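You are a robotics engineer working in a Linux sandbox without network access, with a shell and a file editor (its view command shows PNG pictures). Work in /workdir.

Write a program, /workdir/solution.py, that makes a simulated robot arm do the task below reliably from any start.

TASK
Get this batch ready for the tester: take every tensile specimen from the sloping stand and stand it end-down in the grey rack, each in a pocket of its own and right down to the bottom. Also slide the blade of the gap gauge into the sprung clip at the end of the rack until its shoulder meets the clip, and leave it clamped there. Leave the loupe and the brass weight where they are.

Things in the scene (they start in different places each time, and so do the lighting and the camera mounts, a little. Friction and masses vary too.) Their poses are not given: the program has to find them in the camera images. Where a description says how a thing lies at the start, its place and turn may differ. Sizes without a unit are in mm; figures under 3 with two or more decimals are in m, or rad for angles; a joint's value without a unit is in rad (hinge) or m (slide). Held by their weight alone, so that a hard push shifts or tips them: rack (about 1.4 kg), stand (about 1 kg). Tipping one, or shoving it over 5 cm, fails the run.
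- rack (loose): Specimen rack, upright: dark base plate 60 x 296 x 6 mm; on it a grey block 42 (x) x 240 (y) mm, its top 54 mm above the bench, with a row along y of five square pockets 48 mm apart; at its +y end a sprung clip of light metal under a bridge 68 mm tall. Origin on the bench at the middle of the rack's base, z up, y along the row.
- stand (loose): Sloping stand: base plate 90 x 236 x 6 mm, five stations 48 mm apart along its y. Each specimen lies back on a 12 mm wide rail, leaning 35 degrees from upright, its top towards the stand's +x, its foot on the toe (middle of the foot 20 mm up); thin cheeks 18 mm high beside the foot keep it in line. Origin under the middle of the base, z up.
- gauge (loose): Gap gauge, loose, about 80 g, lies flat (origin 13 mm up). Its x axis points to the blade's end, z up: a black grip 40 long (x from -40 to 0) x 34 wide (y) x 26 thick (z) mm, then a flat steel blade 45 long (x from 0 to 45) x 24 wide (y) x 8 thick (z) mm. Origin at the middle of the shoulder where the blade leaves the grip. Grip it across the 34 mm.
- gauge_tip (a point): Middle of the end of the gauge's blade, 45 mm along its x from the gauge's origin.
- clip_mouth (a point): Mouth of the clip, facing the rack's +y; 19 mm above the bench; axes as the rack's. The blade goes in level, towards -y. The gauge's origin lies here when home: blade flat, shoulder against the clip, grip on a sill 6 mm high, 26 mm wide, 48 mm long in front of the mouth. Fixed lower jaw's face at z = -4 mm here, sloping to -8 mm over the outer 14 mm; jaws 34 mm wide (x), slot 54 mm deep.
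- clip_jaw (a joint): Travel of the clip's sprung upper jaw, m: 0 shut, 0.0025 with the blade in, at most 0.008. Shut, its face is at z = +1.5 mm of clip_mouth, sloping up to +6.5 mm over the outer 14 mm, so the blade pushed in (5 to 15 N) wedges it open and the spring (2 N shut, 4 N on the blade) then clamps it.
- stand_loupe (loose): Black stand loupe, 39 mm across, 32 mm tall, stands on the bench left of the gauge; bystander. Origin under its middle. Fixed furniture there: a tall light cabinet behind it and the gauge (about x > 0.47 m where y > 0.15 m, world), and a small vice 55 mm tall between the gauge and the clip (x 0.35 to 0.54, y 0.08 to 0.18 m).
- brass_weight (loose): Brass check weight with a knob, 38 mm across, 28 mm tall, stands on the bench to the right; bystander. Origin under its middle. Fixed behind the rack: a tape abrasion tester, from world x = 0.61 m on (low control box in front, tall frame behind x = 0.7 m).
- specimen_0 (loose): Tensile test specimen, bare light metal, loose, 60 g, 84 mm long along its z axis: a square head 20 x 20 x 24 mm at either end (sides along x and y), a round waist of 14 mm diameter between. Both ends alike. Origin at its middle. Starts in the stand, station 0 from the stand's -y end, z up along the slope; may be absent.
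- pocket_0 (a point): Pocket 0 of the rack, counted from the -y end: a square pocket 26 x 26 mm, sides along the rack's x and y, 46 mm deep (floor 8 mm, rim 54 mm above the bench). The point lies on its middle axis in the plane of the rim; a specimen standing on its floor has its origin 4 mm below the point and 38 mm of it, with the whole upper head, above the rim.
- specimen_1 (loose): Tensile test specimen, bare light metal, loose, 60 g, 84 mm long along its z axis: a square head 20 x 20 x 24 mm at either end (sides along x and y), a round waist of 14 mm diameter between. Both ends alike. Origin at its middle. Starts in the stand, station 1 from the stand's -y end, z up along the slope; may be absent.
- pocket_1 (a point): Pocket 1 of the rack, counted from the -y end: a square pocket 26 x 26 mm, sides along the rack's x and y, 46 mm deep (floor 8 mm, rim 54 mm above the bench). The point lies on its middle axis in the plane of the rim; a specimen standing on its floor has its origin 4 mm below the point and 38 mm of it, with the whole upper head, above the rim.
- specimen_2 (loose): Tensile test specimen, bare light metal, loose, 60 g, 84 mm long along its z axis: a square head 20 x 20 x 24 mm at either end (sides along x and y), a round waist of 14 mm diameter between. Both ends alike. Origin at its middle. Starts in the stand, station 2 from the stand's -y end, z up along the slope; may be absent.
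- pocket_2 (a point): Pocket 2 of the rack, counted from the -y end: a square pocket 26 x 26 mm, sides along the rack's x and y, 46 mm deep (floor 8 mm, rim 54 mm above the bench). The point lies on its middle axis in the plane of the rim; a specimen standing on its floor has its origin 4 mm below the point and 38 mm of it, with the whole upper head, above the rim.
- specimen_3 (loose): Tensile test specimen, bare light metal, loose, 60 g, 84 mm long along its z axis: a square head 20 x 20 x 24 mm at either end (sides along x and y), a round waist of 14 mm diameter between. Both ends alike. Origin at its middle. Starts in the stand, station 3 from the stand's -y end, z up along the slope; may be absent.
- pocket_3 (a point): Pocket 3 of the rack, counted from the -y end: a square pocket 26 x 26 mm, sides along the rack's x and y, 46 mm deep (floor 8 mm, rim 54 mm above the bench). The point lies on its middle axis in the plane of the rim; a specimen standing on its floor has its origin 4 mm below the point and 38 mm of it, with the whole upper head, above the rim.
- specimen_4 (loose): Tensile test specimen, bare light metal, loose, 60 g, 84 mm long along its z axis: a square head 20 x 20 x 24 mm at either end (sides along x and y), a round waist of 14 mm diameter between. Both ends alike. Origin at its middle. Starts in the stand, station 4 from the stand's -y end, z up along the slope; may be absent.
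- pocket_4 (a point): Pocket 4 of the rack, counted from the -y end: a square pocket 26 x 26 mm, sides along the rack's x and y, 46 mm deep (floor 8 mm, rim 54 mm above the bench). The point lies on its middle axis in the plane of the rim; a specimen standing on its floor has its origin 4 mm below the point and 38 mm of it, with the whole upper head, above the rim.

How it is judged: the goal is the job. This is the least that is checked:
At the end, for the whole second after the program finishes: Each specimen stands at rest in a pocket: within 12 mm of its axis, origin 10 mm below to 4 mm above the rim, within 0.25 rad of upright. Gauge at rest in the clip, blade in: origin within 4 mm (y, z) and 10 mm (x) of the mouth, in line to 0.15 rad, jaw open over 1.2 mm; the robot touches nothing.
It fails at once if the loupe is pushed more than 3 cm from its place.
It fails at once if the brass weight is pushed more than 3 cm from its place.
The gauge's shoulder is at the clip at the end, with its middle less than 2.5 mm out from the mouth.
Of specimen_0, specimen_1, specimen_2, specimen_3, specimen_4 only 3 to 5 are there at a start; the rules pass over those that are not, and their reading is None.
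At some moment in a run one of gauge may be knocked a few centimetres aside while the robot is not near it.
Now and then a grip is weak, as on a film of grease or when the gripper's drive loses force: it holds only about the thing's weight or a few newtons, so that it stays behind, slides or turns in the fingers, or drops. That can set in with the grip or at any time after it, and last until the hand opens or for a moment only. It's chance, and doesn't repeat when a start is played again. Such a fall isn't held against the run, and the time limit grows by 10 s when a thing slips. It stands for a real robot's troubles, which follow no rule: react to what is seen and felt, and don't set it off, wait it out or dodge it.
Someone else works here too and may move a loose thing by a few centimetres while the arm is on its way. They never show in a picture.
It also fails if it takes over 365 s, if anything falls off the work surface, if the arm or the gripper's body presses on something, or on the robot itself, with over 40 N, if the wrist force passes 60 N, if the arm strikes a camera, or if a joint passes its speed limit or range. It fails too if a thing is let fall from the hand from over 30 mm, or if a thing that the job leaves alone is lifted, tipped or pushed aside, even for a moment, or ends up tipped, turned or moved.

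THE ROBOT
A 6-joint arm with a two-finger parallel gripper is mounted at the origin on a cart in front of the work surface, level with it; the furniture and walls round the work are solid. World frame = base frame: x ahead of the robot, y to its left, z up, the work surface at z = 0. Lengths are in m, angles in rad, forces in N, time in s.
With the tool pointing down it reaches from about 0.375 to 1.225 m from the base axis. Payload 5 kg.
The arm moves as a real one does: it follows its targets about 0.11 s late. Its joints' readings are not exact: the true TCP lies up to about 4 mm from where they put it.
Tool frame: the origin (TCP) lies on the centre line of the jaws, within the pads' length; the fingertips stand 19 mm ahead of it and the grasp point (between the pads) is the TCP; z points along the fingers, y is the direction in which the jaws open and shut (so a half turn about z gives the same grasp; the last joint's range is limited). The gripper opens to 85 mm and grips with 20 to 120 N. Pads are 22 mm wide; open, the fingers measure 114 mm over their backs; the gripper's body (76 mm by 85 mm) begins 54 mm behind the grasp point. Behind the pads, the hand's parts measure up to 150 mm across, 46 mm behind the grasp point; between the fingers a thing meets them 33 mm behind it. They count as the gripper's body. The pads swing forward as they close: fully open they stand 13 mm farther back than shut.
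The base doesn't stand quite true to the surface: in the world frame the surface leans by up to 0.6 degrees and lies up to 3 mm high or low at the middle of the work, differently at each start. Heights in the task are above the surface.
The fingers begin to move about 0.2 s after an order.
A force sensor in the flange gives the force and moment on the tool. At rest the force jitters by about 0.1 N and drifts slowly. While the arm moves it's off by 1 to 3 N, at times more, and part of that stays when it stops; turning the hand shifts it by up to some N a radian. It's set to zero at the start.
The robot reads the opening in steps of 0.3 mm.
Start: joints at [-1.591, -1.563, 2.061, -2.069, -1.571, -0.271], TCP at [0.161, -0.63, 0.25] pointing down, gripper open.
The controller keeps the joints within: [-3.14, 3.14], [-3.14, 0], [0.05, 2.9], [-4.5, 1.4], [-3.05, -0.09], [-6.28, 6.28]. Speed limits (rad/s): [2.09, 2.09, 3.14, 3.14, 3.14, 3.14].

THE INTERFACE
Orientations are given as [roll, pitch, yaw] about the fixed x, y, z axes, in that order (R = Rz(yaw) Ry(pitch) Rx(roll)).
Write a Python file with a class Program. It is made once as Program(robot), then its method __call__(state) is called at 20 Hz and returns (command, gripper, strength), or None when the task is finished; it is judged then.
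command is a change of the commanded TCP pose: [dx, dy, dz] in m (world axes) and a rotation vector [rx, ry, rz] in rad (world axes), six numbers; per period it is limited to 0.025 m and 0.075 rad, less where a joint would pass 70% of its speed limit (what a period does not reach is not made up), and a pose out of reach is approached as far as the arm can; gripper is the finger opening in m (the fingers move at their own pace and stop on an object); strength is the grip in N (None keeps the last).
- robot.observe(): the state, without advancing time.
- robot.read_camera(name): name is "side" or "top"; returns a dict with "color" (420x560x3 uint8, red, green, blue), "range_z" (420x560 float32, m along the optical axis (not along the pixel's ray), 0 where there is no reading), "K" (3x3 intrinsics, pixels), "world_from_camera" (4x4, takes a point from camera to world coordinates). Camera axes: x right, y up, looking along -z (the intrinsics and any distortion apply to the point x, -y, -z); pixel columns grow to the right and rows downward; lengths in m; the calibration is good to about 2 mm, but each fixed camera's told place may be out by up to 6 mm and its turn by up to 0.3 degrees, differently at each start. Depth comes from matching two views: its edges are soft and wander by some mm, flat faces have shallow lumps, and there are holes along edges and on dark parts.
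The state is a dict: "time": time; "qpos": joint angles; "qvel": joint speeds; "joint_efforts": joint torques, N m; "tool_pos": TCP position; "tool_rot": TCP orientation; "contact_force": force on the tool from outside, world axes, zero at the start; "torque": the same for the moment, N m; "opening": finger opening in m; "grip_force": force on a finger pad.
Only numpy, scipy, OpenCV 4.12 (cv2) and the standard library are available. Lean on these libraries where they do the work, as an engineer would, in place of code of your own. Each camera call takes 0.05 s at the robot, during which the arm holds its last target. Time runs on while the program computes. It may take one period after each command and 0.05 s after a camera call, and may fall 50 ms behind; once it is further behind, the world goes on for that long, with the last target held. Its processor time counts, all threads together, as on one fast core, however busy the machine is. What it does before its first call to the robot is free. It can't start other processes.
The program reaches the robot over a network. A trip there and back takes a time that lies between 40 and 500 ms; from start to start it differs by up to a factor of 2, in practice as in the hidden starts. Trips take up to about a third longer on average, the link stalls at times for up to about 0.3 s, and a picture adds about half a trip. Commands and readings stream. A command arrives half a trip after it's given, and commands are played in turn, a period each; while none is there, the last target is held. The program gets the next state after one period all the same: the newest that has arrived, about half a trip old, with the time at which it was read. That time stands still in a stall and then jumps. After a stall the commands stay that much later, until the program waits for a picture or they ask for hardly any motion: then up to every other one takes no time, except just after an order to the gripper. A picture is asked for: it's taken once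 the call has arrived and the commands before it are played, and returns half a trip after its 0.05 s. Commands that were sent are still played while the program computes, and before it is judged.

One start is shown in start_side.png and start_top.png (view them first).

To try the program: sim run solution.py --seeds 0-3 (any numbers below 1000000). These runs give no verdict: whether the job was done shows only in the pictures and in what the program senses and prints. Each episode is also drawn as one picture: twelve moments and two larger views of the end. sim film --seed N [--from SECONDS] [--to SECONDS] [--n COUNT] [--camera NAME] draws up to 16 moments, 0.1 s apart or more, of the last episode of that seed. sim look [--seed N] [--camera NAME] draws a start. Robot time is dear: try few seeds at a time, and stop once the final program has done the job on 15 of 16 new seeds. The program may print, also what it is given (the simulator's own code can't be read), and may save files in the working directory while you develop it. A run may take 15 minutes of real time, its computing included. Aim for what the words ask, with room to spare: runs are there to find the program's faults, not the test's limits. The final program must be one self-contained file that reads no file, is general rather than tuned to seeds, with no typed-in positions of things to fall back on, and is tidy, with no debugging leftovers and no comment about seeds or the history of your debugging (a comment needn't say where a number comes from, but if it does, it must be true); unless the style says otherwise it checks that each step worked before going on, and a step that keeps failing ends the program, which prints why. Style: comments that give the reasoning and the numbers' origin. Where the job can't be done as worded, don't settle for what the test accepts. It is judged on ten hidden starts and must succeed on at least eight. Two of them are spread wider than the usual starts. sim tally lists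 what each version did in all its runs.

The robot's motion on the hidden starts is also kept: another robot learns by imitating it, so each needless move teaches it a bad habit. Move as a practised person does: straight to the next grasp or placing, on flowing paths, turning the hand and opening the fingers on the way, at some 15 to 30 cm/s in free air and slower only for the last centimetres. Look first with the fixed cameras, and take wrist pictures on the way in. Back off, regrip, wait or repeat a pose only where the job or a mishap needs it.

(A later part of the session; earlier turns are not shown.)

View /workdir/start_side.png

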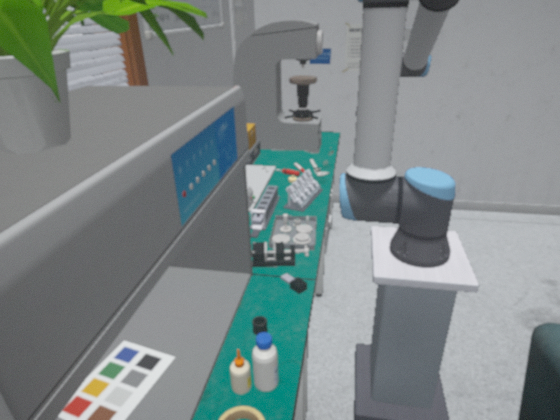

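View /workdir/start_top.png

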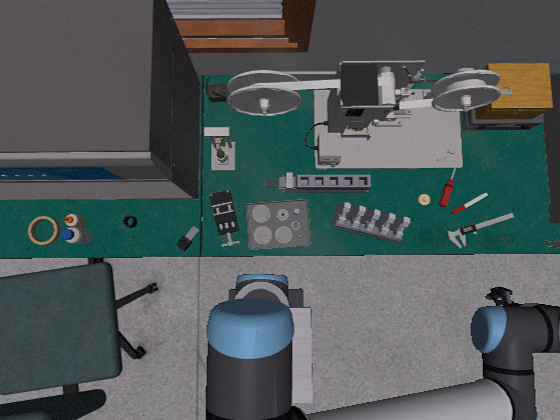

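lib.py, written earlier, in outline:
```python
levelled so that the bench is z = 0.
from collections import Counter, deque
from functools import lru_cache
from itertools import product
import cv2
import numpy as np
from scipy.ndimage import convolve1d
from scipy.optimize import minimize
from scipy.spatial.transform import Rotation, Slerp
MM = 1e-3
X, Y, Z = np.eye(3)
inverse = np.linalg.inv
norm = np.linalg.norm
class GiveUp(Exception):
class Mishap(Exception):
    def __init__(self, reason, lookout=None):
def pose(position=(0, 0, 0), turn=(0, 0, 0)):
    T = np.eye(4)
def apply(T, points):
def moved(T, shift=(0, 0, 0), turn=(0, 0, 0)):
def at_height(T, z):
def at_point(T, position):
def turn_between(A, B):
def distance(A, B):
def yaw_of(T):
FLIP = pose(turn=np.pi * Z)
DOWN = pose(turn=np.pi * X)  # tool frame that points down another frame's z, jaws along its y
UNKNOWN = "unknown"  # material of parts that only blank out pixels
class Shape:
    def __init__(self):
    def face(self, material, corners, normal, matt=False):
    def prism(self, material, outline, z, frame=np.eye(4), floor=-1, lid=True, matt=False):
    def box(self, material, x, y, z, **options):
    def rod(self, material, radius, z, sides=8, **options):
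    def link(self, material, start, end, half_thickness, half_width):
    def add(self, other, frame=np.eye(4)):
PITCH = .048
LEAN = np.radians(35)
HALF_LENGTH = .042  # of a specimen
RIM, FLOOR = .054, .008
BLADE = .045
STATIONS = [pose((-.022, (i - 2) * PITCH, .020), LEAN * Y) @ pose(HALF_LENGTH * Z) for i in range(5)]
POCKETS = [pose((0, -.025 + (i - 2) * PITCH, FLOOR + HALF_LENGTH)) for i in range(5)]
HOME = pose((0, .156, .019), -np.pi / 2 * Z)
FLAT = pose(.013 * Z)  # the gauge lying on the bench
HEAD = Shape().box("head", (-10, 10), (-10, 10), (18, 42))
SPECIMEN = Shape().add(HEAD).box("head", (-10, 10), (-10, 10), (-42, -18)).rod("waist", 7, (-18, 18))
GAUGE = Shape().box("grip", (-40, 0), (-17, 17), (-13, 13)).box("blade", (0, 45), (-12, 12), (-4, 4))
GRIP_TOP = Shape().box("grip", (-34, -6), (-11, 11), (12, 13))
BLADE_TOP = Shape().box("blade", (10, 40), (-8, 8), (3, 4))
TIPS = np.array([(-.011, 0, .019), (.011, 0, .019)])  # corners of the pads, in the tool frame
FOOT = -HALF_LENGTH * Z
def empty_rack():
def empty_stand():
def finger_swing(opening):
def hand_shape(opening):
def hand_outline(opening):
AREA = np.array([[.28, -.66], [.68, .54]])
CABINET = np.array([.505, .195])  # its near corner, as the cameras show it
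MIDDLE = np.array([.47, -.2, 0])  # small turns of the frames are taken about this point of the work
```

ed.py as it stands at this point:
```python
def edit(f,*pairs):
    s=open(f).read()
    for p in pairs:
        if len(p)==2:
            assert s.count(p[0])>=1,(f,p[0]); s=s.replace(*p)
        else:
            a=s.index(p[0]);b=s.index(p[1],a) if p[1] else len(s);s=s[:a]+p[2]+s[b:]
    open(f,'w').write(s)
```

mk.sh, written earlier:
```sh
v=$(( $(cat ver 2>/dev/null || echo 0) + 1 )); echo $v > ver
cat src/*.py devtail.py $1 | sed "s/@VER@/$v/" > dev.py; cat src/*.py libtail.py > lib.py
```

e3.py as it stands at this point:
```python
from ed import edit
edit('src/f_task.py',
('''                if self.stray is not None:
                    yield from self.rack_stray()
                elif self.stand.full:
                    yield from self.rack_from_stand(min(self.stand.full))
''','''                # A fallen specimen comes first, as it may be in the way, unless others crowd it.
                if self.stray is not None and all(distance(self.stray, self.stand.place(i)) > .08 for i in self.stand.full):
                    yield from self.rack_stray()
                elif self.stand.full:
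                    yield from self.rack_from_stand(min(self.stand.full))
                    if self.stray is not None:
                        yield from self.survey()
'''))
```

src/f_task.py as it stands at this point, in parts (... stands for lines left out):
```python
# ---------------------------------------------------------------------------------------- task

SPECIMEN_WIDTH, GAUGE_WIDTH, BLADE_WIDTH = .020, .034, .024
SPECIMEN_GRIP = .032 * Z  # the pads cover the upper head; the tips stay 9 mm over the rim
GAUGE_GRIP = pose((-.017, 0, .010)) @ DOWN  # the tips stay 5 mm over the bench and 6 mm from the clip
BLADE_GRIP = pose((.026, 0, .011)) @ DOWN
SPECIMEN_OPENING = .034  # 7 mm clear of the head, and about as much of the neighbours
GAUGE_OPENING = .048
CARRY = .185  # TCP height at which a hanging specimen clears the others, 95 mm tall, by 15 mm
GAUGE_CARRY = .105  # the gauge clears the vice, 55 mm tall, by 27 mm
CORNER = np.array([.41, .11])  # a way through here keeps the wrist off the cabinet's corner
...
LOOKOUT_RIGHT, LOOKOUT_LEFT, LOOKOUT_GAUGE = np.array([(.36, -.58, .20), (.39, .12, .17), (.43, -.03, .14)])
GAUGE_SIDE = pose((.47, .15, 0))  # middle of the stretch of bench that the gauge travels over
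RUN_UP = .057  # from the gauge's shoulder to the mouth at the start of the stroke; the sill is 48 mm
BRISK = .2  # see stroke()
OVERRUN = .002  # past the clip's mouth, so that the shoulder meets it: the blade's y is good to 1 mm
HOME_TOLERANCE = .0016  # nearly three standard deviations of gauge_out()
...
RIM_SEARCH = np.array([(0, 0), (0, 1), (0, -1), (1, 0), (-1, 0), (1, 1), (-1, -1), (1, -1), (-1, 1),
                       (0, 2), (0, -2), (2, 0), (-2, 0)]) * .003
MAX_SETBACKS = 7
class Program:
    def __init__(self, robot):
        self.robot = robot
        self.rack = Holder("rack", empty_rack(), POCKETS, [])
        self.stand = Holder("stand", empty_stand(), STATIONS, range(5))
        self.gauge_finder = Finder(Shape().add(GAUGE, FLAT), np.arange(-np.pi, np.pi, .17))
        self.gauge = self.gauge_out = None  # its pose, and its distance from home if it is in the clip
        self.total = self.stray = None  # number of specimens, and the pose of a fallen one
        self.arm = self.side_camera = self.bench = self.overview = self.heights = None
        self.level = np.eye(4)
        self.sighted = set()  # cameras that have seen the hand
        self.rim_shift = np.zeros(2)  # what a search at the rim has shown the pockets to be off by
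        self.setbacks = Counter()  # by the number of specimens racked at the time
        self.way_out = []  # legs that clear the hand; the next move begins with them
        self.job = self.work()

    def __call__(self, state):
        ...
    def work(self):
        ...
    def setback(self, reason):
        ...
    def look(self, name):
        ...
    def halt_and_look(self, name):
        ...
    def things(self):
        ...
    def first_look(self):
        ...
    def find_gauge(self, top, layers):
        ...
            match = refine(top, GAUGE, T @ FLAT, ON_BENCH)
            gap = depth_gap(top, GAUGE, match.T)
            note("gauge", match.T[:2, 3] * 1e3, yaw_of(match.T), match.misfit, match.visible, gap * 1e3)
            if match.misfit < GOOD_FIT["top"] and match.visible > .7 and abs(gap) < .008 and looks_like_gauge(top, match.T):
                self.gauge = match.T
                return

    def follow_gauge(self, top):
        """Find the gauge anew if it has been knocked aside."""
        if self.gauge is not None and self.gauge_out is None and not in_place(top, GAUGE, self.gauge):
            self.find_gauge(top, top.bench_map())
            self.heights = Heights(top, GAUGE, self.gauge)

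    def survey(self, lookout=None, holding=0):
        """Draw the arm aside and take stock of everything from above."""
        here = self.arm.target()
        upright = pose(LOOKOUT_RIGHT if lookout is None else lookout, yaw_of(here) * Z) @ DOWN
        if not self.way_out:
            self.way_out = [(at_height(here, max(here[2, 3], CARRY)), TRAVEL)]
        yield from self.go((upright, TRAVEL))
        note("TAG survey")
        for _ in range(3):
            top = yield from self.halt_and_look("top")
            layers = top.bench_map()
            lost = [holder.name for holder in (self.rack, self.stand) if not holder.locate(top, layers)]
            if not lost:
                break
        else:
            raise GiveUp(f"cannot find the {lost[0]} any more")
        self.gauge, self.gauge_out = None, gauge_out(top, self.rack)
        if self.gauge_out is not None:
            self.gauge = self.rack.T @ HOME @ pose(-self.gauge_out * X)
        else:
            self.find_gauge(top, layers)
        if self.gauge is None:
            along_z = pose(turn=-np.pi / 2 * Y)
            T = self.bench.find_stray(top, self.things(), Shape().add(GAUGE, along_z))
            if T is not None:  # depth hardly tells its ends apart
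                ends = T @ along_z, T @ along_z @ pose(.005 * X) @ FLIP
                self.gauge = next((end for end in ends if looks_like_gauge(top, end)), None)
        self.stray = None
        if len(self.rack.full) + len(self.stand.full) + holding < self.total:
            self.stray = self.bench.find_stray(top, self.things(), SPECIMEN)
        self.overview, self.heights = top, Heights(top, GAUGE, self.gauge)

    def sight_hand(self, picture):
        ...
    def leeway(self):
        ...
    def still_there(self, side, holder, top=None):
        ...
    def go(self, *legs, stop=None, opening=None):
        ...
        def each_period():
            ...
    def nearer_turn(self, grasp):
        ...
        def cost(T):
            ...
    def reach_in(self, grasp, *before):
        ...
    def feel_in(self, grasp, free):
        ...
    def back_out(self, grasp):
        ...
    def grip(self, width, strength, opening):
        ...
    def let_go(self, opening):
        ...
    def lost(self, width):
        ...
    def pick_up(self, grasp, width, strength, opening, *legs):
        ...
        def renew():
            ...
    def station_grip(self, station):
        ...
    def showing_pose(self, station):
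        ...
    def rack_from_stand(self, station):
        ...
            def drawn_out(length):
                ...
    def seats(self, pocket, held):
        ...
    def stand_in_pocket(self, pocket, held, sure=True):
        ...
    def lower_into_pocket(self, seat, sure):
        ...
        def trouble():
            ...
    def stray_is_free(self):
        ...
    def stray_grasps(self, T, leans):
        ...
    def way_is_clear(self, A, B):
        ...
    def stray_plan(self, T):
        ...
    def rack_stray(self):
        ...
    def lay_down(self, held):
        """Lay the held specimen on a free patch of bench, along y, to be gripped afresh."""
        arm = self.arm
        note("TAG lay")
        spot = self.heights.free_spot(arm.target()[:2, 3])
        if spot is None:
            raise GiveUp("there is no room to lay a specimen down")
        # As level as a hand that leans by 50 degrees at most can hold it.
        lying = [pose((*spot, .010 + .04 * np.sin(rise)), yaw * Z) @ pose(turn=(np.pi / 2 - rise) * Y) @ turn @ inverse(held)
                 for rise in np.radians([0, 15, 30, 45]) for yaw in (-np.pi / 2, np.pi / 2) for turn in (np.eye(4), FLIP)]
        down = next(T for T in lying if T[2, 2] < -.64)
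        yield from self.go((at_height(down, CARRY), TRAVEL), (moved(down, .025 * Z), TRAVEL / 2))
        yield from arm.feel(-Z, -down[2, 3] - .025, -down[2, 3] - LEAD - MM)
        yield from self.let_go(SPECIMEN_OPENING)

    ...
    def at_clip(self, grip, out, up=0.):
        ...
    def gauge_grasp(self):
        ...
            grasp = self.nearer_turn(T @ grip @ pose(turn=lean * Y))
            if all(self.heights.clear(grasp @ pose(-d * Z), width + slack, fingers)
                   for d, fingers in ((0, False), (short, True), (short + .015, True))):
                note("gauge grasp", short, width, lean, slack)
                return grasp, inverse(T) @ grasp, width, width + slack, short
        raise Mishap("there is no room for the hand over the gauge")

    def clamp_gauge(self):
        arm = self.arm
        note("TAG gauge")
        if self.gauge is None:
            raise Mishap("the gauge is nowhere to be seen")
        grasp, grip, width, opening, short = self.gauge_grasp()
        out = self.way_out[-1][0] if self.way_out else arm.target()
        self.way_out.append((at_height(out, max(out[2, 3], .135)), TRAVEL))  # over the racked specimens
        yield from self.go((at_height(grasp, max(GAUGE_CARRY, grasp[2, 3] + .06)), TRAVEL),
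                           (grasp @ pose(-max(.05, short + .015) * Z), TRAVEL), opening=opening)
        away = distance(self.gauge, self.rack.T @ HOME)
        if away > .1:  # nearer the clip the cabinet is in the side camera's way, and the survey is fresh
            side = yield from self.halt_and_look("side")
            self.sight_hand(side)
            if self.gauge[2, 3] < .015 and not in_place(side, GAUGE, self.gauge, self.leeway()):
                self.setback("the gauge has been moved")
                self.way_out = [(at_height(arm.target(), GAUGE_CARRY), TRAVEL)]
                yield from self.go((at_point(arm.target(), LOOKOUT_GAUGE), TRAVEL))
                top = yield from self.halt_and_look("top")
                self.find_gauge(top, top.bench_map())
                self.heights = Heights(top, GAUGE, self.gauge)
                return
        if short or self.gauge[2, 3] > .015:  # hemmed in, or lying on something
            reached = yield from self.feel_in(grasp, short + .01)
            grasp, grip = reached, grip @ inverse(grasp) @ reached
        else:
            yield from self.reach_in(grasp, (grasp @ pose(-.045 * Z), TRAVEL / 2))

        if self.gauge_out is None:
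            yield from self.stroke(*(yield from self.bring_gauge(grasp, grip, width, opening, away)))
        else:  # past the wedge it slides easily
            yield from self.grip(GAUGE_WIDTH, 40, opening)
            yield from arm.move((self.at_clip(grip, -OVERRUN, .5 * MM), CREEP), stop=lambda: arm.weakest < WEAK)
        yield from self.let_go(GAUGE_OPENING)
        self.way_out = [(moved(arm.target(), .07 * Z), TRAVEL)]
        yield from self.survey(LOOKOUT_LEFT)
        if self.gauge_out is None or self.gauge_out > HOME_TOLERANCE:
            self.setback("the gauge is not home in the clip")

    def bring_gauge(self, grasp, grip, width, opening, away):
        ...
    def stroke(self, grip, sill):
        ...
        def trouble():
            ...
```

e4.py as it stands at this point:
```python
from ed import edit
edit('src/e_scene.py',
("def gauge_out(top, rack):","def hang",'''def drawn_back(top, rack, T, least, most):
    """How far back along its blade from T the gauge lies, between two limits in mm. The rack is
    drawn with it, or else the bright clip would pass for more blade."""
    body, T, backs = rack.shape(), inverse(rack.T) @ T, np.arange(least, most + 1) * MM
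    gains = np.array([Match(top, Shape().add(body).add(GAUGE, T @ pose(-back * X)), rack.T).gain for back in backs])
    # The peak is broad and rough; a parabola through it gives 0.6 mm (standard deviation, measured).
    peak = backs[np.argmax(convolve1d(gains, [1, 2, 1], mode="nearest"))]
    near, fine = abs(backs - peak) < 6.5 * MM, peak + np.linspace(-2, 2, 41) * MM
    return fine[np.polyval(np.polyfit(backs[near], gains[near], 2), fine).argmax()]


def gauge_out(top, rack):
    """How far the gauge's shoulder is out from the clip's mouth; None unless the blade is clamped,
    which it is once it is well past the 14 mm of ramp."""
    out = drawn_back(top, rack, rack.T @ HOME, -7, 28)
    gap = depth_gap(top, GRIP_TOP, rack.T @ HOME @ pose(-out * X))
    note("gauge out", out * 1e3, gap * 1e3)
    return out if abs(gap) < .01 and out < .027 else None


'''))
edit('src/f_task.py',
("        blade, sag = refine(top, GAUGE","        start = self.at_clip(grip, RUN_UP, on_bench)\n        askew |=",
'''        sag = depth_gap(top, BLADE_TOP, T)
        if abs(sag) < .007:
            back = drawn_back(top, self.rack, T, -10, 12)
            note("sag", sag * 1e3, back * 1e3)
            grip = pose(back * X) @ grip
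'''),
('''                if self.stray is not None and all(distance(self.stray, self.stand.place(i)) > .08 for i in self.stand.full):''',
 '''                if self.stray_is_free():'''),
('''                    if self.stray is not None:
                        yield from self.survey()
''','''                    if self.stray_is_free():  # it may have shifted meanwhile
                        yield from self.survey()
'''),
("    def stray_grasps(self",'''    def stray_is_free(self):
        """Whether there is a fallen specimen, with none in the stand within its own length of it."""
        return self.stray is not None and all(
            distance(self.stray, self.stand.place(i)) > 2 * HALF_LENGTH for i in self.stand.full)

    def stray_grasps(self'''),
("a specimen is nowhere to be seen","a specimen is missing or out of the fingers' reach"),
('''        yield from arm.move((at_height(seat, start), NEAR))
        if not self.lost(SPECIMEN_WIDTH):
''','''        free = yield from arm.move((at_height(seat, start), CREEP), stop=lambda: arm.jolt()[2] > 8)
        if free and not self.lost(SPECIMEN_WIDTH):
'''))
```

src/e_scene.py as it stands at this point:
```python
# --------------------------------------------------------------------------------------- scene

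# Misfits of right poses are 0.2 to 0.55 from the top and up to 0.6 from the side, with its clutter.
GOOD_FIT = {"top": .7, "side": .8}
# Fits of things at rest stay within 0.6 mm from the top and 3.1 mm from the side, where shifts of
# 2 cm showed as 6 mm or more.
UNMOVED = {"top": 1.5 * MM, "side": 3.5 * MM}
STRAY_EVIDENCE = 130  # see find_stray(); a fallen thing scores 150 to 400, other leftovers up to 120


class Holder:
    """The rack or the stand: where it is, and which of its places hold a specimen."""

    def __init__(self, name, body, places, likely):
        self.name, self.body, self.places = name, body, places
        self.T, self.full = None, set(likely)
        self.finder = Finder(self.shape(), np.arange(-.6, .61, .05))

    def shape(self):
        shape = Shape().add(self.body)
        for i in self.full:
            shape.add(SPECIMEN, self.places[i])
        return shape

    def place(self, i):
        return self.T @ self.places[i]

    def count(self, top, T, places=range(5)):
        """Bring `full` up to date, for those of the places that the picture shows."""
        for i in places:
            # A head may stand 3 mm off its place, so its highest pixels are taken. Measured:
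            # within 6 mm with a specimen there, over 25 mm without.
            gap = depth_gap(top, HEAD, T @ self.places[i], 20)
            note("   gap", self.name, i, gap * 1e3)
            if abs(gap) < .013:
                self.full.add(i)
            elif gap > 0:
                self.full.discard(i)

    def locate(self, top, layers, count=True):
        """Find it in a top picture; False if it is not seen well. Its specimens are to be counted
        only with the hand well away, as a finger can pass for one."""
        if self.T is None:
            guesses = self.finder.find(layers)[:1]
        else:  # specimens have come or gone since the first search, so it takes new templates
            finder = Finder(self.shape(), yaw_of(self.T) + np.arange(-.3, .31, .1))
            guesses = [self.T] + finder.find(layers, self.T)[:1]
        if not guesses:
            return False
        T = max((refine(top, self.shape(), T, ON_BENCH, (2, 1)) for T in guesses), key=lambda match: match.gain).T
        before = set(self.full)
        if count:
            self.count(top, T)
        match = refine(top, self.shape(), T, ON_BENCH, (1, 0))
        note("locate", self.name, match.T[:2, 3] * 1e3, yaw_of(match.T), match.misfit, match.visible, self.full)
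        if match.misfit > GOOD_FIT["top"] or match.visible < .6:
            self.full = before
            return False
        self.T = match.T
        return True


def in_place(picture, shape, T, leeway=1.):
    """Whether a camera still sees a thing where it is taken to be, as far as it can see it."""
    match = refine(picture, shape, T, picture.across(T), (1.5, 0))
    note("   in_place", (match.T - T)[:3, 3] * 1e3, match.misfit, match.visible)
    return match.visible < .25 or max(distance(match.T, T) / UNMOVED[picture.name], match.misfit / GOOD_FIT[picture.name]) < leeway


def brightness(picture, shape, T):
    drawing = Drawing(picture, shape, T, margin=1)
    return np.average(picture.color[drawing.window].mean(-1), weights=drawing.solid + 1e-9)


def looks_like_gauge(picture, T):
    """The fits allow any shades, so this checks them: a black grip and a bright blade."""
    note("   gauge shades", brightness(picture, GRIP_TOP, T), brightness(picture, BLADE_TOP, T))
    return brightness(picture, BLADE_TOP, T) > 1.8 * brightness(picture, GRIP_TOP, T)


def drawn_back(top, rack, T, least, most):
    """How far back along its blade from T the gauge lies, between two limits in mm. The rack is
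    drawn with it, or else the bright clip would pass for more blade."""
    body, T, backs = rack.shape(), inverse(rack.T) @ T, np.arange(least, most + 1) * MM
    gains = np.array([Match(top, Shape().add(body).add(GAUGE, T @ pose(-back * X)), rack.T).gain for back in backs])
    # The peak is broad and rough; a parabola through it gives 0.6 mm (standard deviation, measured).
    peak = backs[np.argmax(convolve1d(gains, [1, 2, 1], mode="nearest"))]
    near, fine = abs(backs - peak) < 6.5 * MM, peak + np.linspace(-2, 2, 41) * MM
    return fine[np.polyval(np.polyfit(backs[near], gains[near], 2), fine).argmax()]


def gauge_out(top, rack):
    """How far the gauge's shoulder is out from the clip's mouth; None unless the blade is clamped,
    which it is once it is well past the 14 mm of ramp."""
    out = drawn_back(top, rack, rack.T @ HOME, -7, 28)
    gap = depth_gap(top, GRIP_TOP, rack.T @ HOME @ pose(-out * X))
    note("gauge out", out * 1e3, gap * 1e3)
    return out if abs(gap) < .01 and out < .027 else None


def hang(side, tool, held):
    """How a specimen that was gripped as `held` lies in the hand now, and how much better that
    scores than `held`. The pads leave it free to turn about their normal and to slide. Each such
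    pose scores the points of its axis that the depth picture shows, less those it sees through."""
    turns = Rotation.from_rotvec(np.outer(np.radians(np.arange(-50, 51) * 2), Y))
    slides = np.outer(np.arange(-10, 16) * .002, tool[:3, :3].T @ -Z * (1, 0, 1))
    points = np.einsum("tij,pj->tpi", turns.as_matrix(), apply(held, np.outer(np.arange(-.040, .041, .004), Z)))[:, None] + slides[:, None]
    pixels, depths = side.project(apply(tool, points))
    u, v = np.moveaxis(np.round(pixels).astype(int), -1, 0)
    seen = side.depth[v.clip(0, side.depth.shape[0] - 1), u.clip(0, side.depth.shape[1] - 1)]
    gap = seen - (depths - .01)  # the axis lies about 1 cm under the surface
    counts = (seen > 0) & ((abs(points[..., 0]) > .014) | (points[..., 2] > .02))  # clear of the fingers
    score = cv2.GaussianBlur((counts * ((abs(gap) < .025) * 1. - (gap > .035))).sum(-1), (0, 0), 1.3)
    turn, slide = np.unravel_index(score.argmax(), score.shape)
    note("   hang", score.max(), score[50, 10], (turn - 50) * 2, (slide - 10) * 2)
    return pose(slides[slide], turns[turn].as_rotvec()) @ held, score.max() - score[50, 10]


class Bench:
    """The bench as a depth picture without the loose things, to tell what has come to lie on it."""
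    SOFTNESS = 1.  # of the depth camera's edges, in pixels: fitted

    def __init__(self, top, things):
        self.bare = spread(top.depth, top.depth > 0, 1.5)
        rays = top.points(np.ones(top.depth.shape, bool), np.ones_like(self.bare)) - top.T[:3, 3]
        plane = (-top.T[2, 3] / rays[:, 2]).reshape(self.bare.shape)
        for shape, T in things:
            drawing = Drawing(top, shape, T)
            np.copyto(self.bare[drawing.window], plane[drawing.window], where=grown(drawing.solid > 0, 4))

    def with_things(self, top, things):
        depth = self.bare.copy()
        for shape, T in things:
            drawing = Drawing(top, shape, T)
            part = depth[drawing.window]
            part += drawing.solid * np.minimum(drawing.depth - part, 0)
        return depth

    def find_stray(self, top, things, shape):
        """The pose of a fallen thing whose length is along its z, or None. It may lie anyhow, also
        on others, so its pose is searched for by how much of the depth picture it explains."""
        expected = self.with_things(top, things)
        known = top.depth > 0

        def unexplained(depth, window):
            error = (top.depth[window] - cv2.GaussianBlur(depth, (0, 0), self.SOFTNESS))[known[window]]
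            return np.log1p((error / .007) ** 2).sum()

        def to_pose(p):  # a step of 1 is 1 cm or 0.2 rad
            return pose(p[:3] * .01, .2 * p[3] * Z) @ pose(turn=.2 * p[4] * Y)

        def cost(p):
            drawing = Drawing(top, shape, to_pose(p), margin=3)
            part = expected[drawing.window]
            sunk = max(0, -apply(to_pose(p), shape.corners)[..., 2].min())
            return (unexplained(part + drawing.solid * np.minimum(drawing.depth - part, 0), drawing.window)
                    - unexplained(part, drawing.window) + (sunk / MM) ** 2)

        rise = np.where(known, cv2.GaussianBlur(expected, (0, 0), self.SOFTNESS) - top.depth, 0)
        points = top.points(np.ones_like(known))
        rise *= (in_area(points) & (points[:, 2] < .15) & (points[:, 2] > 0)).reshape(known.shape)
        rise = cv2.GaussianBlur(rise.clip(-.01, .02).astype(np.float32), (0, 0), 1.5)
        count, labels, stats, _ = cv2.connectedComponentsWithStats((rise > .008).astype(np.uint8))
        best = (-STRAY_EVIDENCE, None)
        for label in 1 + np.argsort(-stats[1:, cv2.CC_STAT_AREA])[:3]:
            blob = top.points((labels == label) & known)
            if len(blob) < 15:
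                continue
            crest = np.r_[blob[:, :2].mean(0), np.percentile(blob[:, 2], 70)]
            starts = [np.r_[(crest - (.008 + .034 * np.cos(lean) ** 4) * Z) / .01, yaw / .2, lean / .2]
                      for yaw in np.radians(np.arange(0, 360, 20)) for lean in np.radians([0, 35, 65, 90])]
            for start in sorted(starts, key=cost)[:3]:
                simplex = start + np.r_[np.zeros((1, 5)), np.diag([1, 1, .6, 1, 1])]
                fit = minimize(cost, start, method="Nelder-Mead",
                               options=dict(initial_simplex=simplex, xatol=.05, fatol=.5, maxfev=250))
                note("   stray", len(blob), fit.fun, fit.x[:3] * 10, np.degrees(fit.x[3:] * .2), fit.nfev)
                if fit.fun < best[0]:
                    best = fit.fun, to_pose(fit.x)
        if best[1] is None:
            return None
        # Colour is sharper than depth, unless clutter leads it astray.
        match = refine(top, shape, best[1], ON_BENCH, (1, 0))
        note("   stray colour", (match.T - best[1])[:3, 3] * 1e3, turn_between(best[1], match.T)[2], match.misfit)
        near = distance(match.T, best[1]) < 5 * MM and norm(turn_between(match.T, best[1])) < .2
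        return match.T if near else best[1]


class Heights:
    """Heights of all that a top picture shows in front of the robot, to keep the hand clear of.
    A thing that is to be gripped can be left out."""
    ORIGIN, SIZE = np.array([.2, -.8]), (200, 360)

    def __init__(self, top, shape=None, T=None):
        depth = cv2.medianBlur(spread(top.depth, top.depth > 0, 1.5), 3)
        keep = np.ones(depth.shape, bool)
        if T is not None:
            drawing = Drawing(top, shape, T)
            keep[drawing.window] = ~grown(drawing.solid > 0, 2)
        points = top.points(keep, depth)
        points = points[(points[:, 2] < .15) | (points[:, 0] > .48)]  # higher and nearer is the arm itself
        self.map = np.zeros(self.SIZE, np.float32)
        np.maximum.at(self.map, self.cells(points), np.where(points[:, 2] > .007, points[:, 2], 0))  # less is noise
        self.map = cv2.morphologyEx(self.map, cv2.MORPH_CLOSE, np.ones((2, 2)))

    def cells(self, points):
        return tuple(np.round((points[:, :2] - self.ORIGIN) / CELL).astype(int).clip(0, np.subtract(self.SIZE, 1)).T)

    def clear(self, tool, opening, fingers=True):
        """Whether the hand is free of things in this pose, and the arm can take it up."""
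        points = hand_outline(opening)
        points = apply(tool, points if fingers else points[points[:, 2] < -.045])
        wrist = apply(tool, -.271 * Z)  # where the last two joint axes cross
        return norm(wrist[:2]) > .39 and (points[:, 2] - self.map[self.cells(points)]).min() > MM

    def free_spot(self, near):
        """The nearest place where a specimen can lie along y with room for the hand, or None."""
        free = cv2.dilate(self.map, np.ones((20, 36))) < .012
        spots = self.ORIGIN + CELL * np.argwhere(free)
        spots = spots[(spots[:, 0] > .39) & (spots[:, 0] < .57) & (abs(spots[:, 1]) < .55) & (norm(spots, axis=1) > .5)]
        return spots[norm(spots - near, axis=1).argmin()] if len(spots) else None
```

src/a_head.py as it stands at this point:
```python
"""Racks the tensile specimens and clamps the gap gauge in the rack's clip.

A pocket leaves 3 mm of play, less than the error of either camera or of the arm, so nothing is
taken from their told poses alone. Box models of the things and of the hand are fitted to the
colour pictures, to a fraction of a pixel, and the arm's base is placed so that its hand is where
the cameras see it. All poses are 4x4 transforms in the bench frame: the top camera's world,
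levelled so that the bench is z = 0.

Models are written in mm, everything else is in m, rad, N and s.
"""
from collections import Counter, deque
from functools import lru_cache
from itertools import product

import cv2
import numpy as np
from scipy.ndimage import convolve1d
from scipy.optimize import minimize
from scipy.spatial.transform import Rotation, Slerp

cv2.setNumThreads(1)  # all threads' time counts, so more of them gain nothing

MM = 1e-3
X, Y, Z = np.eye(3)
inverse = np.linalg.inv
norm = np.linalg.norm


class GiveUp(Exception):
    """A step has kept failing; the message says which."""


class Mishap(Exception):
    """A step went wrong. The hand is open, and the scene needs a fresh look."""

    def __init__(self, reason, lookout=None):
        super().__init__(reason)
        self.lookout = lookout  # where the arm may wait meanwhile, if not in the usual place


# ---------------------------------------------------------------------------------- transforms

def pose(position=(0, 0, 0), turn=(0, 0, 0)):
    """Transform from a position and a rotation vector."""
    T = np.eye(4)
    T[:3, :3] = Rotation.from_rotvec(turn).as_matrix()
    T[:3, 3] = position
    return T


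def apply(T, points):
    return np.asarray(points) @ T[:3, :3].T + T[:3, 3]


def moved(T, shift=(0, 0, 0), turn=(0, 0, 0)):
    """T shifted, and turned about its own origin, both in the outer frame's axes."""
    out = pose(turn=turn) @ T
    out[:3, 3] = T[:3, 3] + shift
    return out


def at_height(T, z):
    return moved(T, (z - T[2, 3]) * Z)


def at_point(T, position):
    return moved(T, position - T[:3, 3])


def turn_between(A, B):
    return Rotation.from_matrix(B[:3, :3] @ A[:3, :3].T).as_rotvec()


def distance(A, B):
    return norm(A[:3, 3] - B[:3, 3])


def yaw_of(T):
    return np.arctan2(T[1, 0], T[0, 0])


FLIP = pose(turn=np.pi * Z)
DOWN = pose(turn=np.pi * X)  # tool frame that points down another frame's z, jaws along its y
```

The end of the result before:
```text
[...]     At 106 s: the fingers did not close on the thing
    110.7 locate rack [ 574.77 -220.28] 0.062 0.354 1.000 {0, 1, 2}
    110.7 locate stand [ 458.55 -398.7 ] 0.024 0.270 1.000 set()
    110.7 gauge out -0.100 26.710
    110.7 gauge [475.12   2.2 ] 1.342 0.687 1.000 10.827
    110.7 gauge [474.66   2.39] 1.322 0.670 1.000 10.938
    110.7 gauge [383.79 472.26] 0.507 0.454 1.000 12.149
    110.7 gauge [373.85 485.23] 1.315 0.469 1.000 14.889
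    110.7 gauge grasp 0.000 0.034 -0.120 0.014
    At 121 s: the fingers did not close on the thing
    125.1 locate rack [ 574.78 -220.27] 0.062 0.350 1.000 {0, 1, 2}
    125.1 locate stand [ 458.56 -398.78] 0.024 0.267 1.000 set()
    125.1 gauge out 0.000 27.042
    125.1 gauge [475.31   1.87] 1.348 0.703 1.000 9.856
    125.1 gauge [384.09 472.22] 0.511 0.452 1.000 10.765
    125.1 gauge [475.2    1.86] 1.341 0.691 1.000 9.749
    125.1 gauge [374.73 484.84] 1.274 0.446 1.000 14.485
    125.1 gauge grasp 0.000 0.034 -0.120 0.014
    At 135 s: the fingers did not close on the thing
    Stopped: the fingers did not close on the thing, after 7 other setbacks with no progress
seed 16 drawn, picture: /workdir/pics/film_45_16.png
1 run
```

```bash
cd /workdir; export OMP_NUM_THREADS=1; sed -n '/^38.7 gauge out/,/^53.0 /p' logs/r0436_12.txt | cut -c1-120; python3 - <<'E'
from lib import *
ims=[]
L,P=load('0436_12')
for t,n in ((38.7,'top'),(43,'side'),(53,'top'),(125,'top')):
    r=min((r for r in P if r[1]==n),key=lambda r:abs(r[4]['time']-t))
    p=pic(r);u,v=p.project(np.array([.42,.17,0.02]))[0].astype(int)
    ims.append(cv2.resize(np.clip(p.color[v-45:v+35,u-55:u+55,::-1]*1.5,0,255).astype(np.uint8),None,fx=8,fy=8,interpolation=cv2.INTER_CUBIC))
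sheet(ims)
E
```

View /workdir/top.png

```text
38.7 gauge out 0.000 27.868
38.7 gauge [475.58   1.99] 1.348 0.680 1.000 9.249
38.7 gauge [475.5   2.2] 1.341 0.669 1.000 9.199
38.7 gauge [373.94 484.37] 1.317 0.458 1.000 14.211
38.7 gauge [370.01 480.77] 1.506 0.420 1.000 13.332
38.7    stray 222 -301.689 [379.2  149.88  23.43] [317.51  77.82] 108
38.7    stray 222 -296.632 [380.83 149.9   22.64] [318.51  84.68] 126
38.7    stray 222 -308.425 [382.5  143.76  26.29] [140.06  75.96] 82
38.7    stray 31 -20.530 [ 584.06 -349.57   40.33] [142.84   1.62] 97
38.7    stray 31 -19.622 [ 585.35 -349.59   43.35] [144.08   4.42] 106
38.7    stray 31 -29.022 [ 584.69 -355.28   41.65] [106.24   5.1 ] 82
38.7    stray 30 7.612 [563.08 -68.47  10.63] [ 96.48 101.33] 209
38.7    stray 30 13.695 [563.76 -73.19  17.99] [ 94.54 111.78] 89
38.7    stray 30 13.079 [ 571.11 -104.93   12.24] [84.   89.94] 143
38.7    stray colour [0.9  0.81 0.  ] -0.017 1.016
38.7    gauge shades 81.388 29.520
38.7    gauge shades 30.583 73.759
38.7 TAG gauge
38.7 gauge grasp 0.000 0.034 0 0.014
43.6 hand side [ 1.82  1.01 -1.31] 0.517 0.874
47.6 TAG gcarry
48.3 gripped 25.568 40.991
At 49 s: the fingers did not close on the thing
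52.5 TAG survey
53.0    gap rack 0 3.705
```

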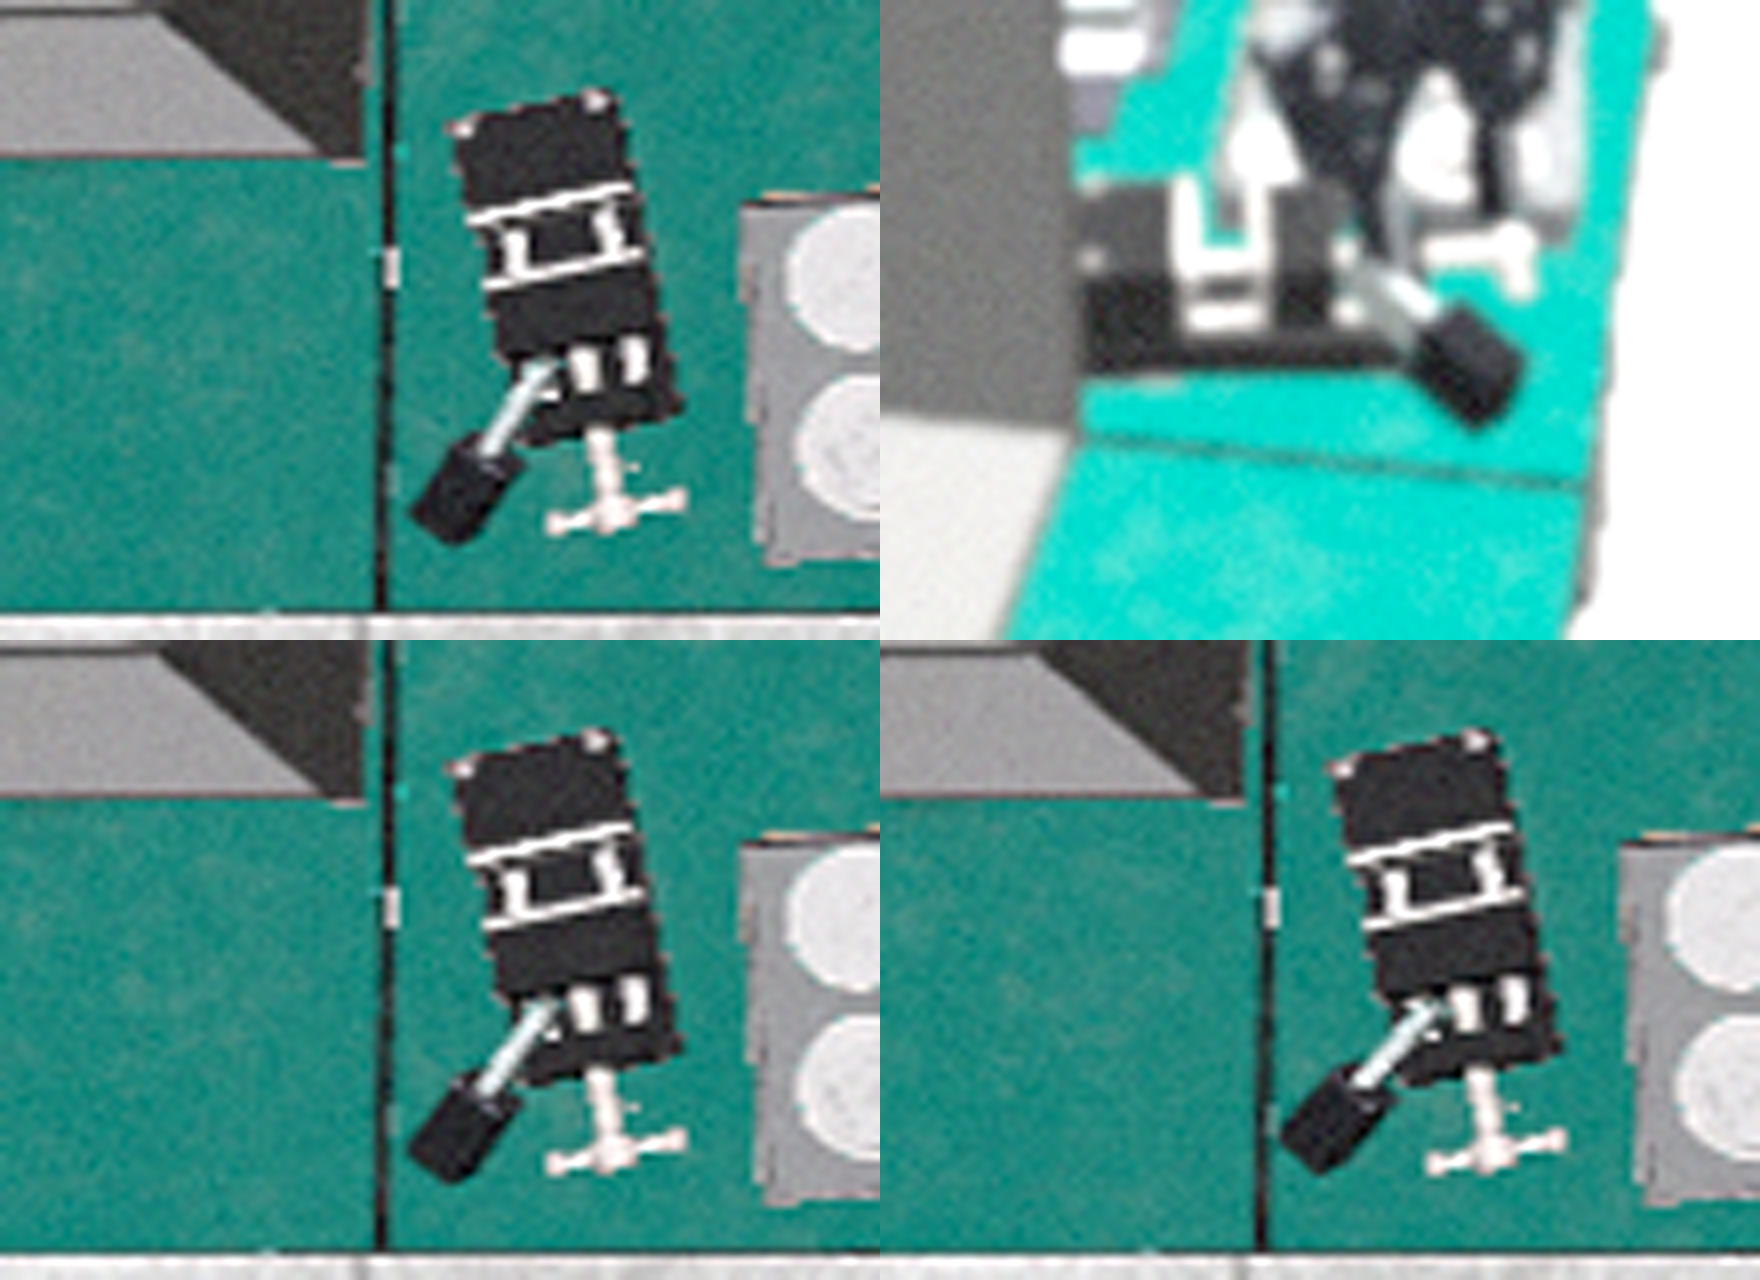

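```bash
cd /workdir; export OMP_NUM_THREADS=1; cat > e8.py <<'E'
from ed import edit
edit('src/f_task.py',
("        self.gauge, self.gauge_out = None, gauge_out(top, self.rack)","        self.stray = None\n        if len(",'''        self.gauge, self.gauge_out = None, gauge_out(top, self.rack)
        if self.gauge_out is None:
            self.find_fallen_gauge(top, layers)
        else:
            self.gauge = self.rack.T @ HOME @ pose(-self.gauge_out * X)
'''),
("    def follow_gauge(self",'''    def find_fallen_gauge(self, top, layers):
        """Look for the gauge lying anyhow: flat, propped on something, or on its edge."""
        self.find_gauge(top, layers)
        if self.gauge is None:
            along_z = pose(turn=-np.pi / 2 * Y)
            T = self.bench.find_stray(top, self.things(), Shape().add(GAUGE, along_z))
            if T is not None:  # depth hardly tells its ends apart
                ends = T @ along_z, T @ along_z @ pose(.005 * X) @ FLIP
                self.gauge = next((end for end in ends if looks_like_gauge(top, end)), None)
        if self.gauge is not None:
            on_edge = refine(top, GAUGE, moved(self.gauge @ ROLL, .004 * Z), ON_BENCH)
            note("edge", on_edge.gain, Match(top, GAUGE, self.gauge).gain)
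            if on_edge.gain > Match(top, GAUGE, self.gauge).gain:
                self.gauge = on_edge.T

    def follow_gauge(self'''),
('''            raise Mishap("the gauge is nowhere to be seen")
''','''            raise Mishap("the gauge is nowhere to be seen")
        if abs(self.gauge[2, 1]) > .7:
            yield from self.tip_gauge_over()
            raise Mishap("the gauge had fallen on its edge, and was laid flat")
'''),
("    def clamp_gauge(self",'''    def tip_gauge_over(self):
        """Take the gauge by its upper edge and let it go just over a free patch of bench, rolled by
        47 degrees: 10 more than the grip, 34 by 26 mm, needs to fall on its face."""
        arm = self.arm
        T = max(self.gauge @ ROLL, self.gauge @ inverse(ROLL), key=lambda T: T[2, 2])
        grasp = self.nearer_turn(T @ pose((-.020, 0, .021)) @ DOWN)  # so shallow that no finger ends up under it
        spot = self.heights.free_spot(T[:2, 3])
        downs = [pose((*spot, .028), yaw * Z) @ pose(turn=roll * X) @ inverse(T) @ grasp
                 for yaw in np.arange(8) * np.pi / 4 for roll in np.radians([-47, 47])]
        downs = [down for down in downs if self.heights.clear(down, GAUGE_OPENING)
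                 and self.way_is_clear(at_height(grasp, CARRY), at_height(down, CARRY))]
        if not downs or not self.heights.clear(grasp, GAUGE_OPENING, fingers=False):
            raise Mishap("there is no room to tip the gauge over")
        down = min(downs, key=lambda down: norm(turn_between(grasp, down)))
        yield from self.go((at_height(grasp, CARRY), TRAVEL), (grasp @ pose(-.05 * Z), TRAVEL), opening=GAUGE_OPENING)
        grasp = yield from self.feel_in(grasp, .02)
        yield from self.pick_up(grasp, GAUGE_THICKNESS, 40, GAUGE_OPENING, (at_height(grasp, GAUGE_CARRY + .03), TRAVEL),
                                (at_height(down, GAUGE_CARRY + .03), TRAVEL), (moved(down, .02 * Z), TRAVEL), (down, NEAR))
        yield from self.let_go(GAUGE_WIDTH)
        self.back_out(arm.target())

    def clamp_gauge(self'''),
("at_height(grasp, CARRY), at_height(down, CARRY))]","at_height(grasp, GAUGE_CARRY + .03), at_height(down, GAUGE_CARRY + .03))]"),
("SPECIMEN_WIDTH, GAUGE_WIDTH, BLADE_WIDTH = .020, .034, .024","SPECIMEN_WIDTH, GAUGE_WIDTH, GAUGE_THICKNESS, BLADE_WIDTH = .020, .034, .026, .024"),
('''        if spot is None:
            raise GiveUp("there is no room to lay a specimen down")
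''',''),
)
edit('src/e_scene.py',
('''can lie along y with room for the hand, or None."""''','''can lie along y with room for the hand."""'''),
("        return spots[norm(spots - near, axis=1).argmin()] if len(spots) else None",'''        if not len(spots):
            raise GiveUp("there is no room on the bench to put anything down")
        return spots[norm(spots - near, axis=1).argmin()]'''))
edit('src/a_head.py',("DOWN = pose","ROLL = pose(turn=np.pi / 2 * X)\nDOWN = pose"))
E
python3 e8.py; sh mk.sh drop.py; sim run dev.py --seeds 16,19 2>&1 | cut -c1-200
```

```text
seed 16: ran (90.62 s, 2.38 s of it while the program computed)
  peaks (forces smoothed over 0.04 s; joint_speed as a share of its limit): {'wrist_N': 17.16, 'joint_speed': 0.35}; upsets: ['rack was moved 20 mm at 3.3 s']
  printed:
    /workdir/logs/r0436_13.pkl
    0.3 locate stand [ 458.17 -398.68] 0.027 0.298 1.000 {1, 2, 4}
    0.3 locate rack [ 559.43 -231.6 ] 0.076 0.321 1.000 set()
    0.3 gauge [388.1  361.59] -0.051 0.248 1.000 0.856
    4.2 locate rack [ 574.9  -220.47] 0.063 0.352 1.000 set()
    27.8 gauge grasp 0.000 0.034 0 0.014
    At 35 s: the gauge slipped out of the fingers
    38.7 locate rack [ 574.79 -220.3 ] 0.063 0.349 1.000 {0, 1, 2}
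    38.7 locate stand [ 458.62 -398.78] 0.024 0.264 1.000 set()
    38.7 gauge out 0.000 27.771
    38.7 gauge [401.83 172.25] 0.647 0.362 1.000 1.284
    38.7 edge 254.896 513.738
    38.7 gauge grasp 0.008 0.024 0 0.014
    76.1 touch True 0.808 42.363
    At 77 s: the gauge may not sit true in the hand, and was put down
    78.7 locate rack [ 574.86 -220.45] 0.059 0.478 1.000 {0, 1, 2}
    78.7 locate stand [ 458.56 -398.75] 0.024 0.268 1.000 set()
    78.7 gauge out 18.400 16.652
    78.7 gauge [561.04  -3.92] -1.520 0.270 1.000 0.915
    78.7 edge 396.528 563.788
    78.7 gauge grasp 0.000 0.034 0 0.014
    83.1 sag -1.196 0.500
    84.9 touch True 0.191 40.025
    88.8 locate rack [ 575.03 -222.36] 0.061 0.420 1.000 {0, 1, 2}
    88.8 locate stand [ 458.54 -398.75] 0.024 0.271 1.000 set()
    88.8 gauge out -0.400 0.646
    Done: 3 specimens in the rack, the gauge in the clip.
seed 19: ran (103.78 s, 4.53 s of it while the program computed)
  peaks (forces smoothed over 0.04 s; joint_speed as a share of its limit): {'wrist_N': 9.34, 'joint_speed': 0.34}; upsets: ['gauge knocked at 8.2 s']
  printed:
    /workdir/logs/r9228_13.pkl
    0.3 locate stand [ 400.82 -286.68] 0.037 0.256 1.000 {0, 2, 4}
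    0.3 locate rack [ 556.72 -156.9 ] -0.068 0.226 1.000 set()
    0.3 gauge [390.36 314.08] 0.269 0.196 1.000 0.865
    26.8 gauge [433.29 348.1 ] 0.381 0.204 1.000 -1.304
    27.1 gauge grasp 0.000 0.034 0 0.014
    At 34 s: the gauge slipped out of the fingers
    37.8 locate rack [ 556.54 -156.71] -0.069 0.282 1.000 {0, 1, 2}
    37.8 locate stand [ 400.79 -286.63] 0.037 0.233 1.000 set()
    37.8 gauge out -0.100 25.876
    37.8 gauge [407.58 192.23] 1.102 0.643 1.000 -1.360
    37.8 edge 254.836 107.005
    At 43 s: the fingers could not get round the thing
    47.5 locate rack [ 556.54 -156.7 ] -0.069 0.282 1.000 {0, 1, 2}
    47.5 locate stand [ 400.79 -286.67] 0.037 0.231 1.000 set()
    47.5 gauge out -0.200 27.237
    47.5 gauge [406.82 192.53] 1.135 0.633 1.000 0.045
    47.5 edge 252.437 108.648
    At 53 s: the fingers could not get round the thing
    57.4 locate rack [ 556.53 -156.72] -0.069 0.281 1.000 {0, 1, 2}
    57.4 locate stand [ 400.79 -286.65] 0.037 0.232 1.000 set()
    57.4 gauge out -0.500 28.075
    57.4 gauge [407.4  192.36] 1.108 0.644 1.000 -1.032
    57.4 edge 259.275 116.126
    At 63 s: the fingers could not get round the thing
    67.2 locate rack [ 556.57 -156.72] -0.069 0.280 1.000 {0, 1, 2}
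    67.2 locate stand [ 400.81 -286.69] 0.036 0.227 1.000 set()
    67.2 gauge out -0.400 28.372
    67.2 gauge [407.07 192.8 ] 1.119 0.647 1.000 -2.137
    67.2 edge 259.768 112.054
    At 73 s: the fingers could not get round the thing
    77.3 locate rack [ 556.56 -156.74] -0.069 0.279 1.000 {0, 1, 2}
    77.3 locate stand [ 400.82 -286.63] 0.037 0.233 1.000 set()
    77.3 gauge out 0.000 23.962
    77.3 gauge [406.81 192.78] 1.130 0.642 1.000 -2.103
    77.3 edge 253.906 112.392
    At 83 s: the fingers could not get round the thing
    87.2 locate rack [ 556.56 -156.71] -0.069 0.283 1.000 {0, 1, 2}
    87.2 locate stand [ 400.79 -286.64] 0.037 0.230 1.000 set()
    87.2 gauge out -0.200 27.486
    87.2 gauge [407.17 192.51] 1.109 0.650 1.000 -0.615
    87.2 edge 259.054 116.612
    At 92 s: the fingers could not get round the thing
    97.1 locate rack [ 556.55 -156.72] -0.069 0.281 1.000 {0, 1, 2}
    97.1 locate stand [ 400.77 -286.65] 0.037 0.230 1.000 set()
    97.1 gauge out -0.700 26.237
    97.1 gauge [406.98 192.77] 1.129 0.646 1.000 -2.052
    97.1 edge 255.565 112.222
    At 102 s: the fingers could not get round the thing
    Stopped: the fingers could not get round the thing, after 7 other setbacks with no progress
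seed 16 drawn, picture: /workdir/pics/film_47_16.png
seed 19 drawn, picture: /workdir/pics/film_47_19.png
2 run
```

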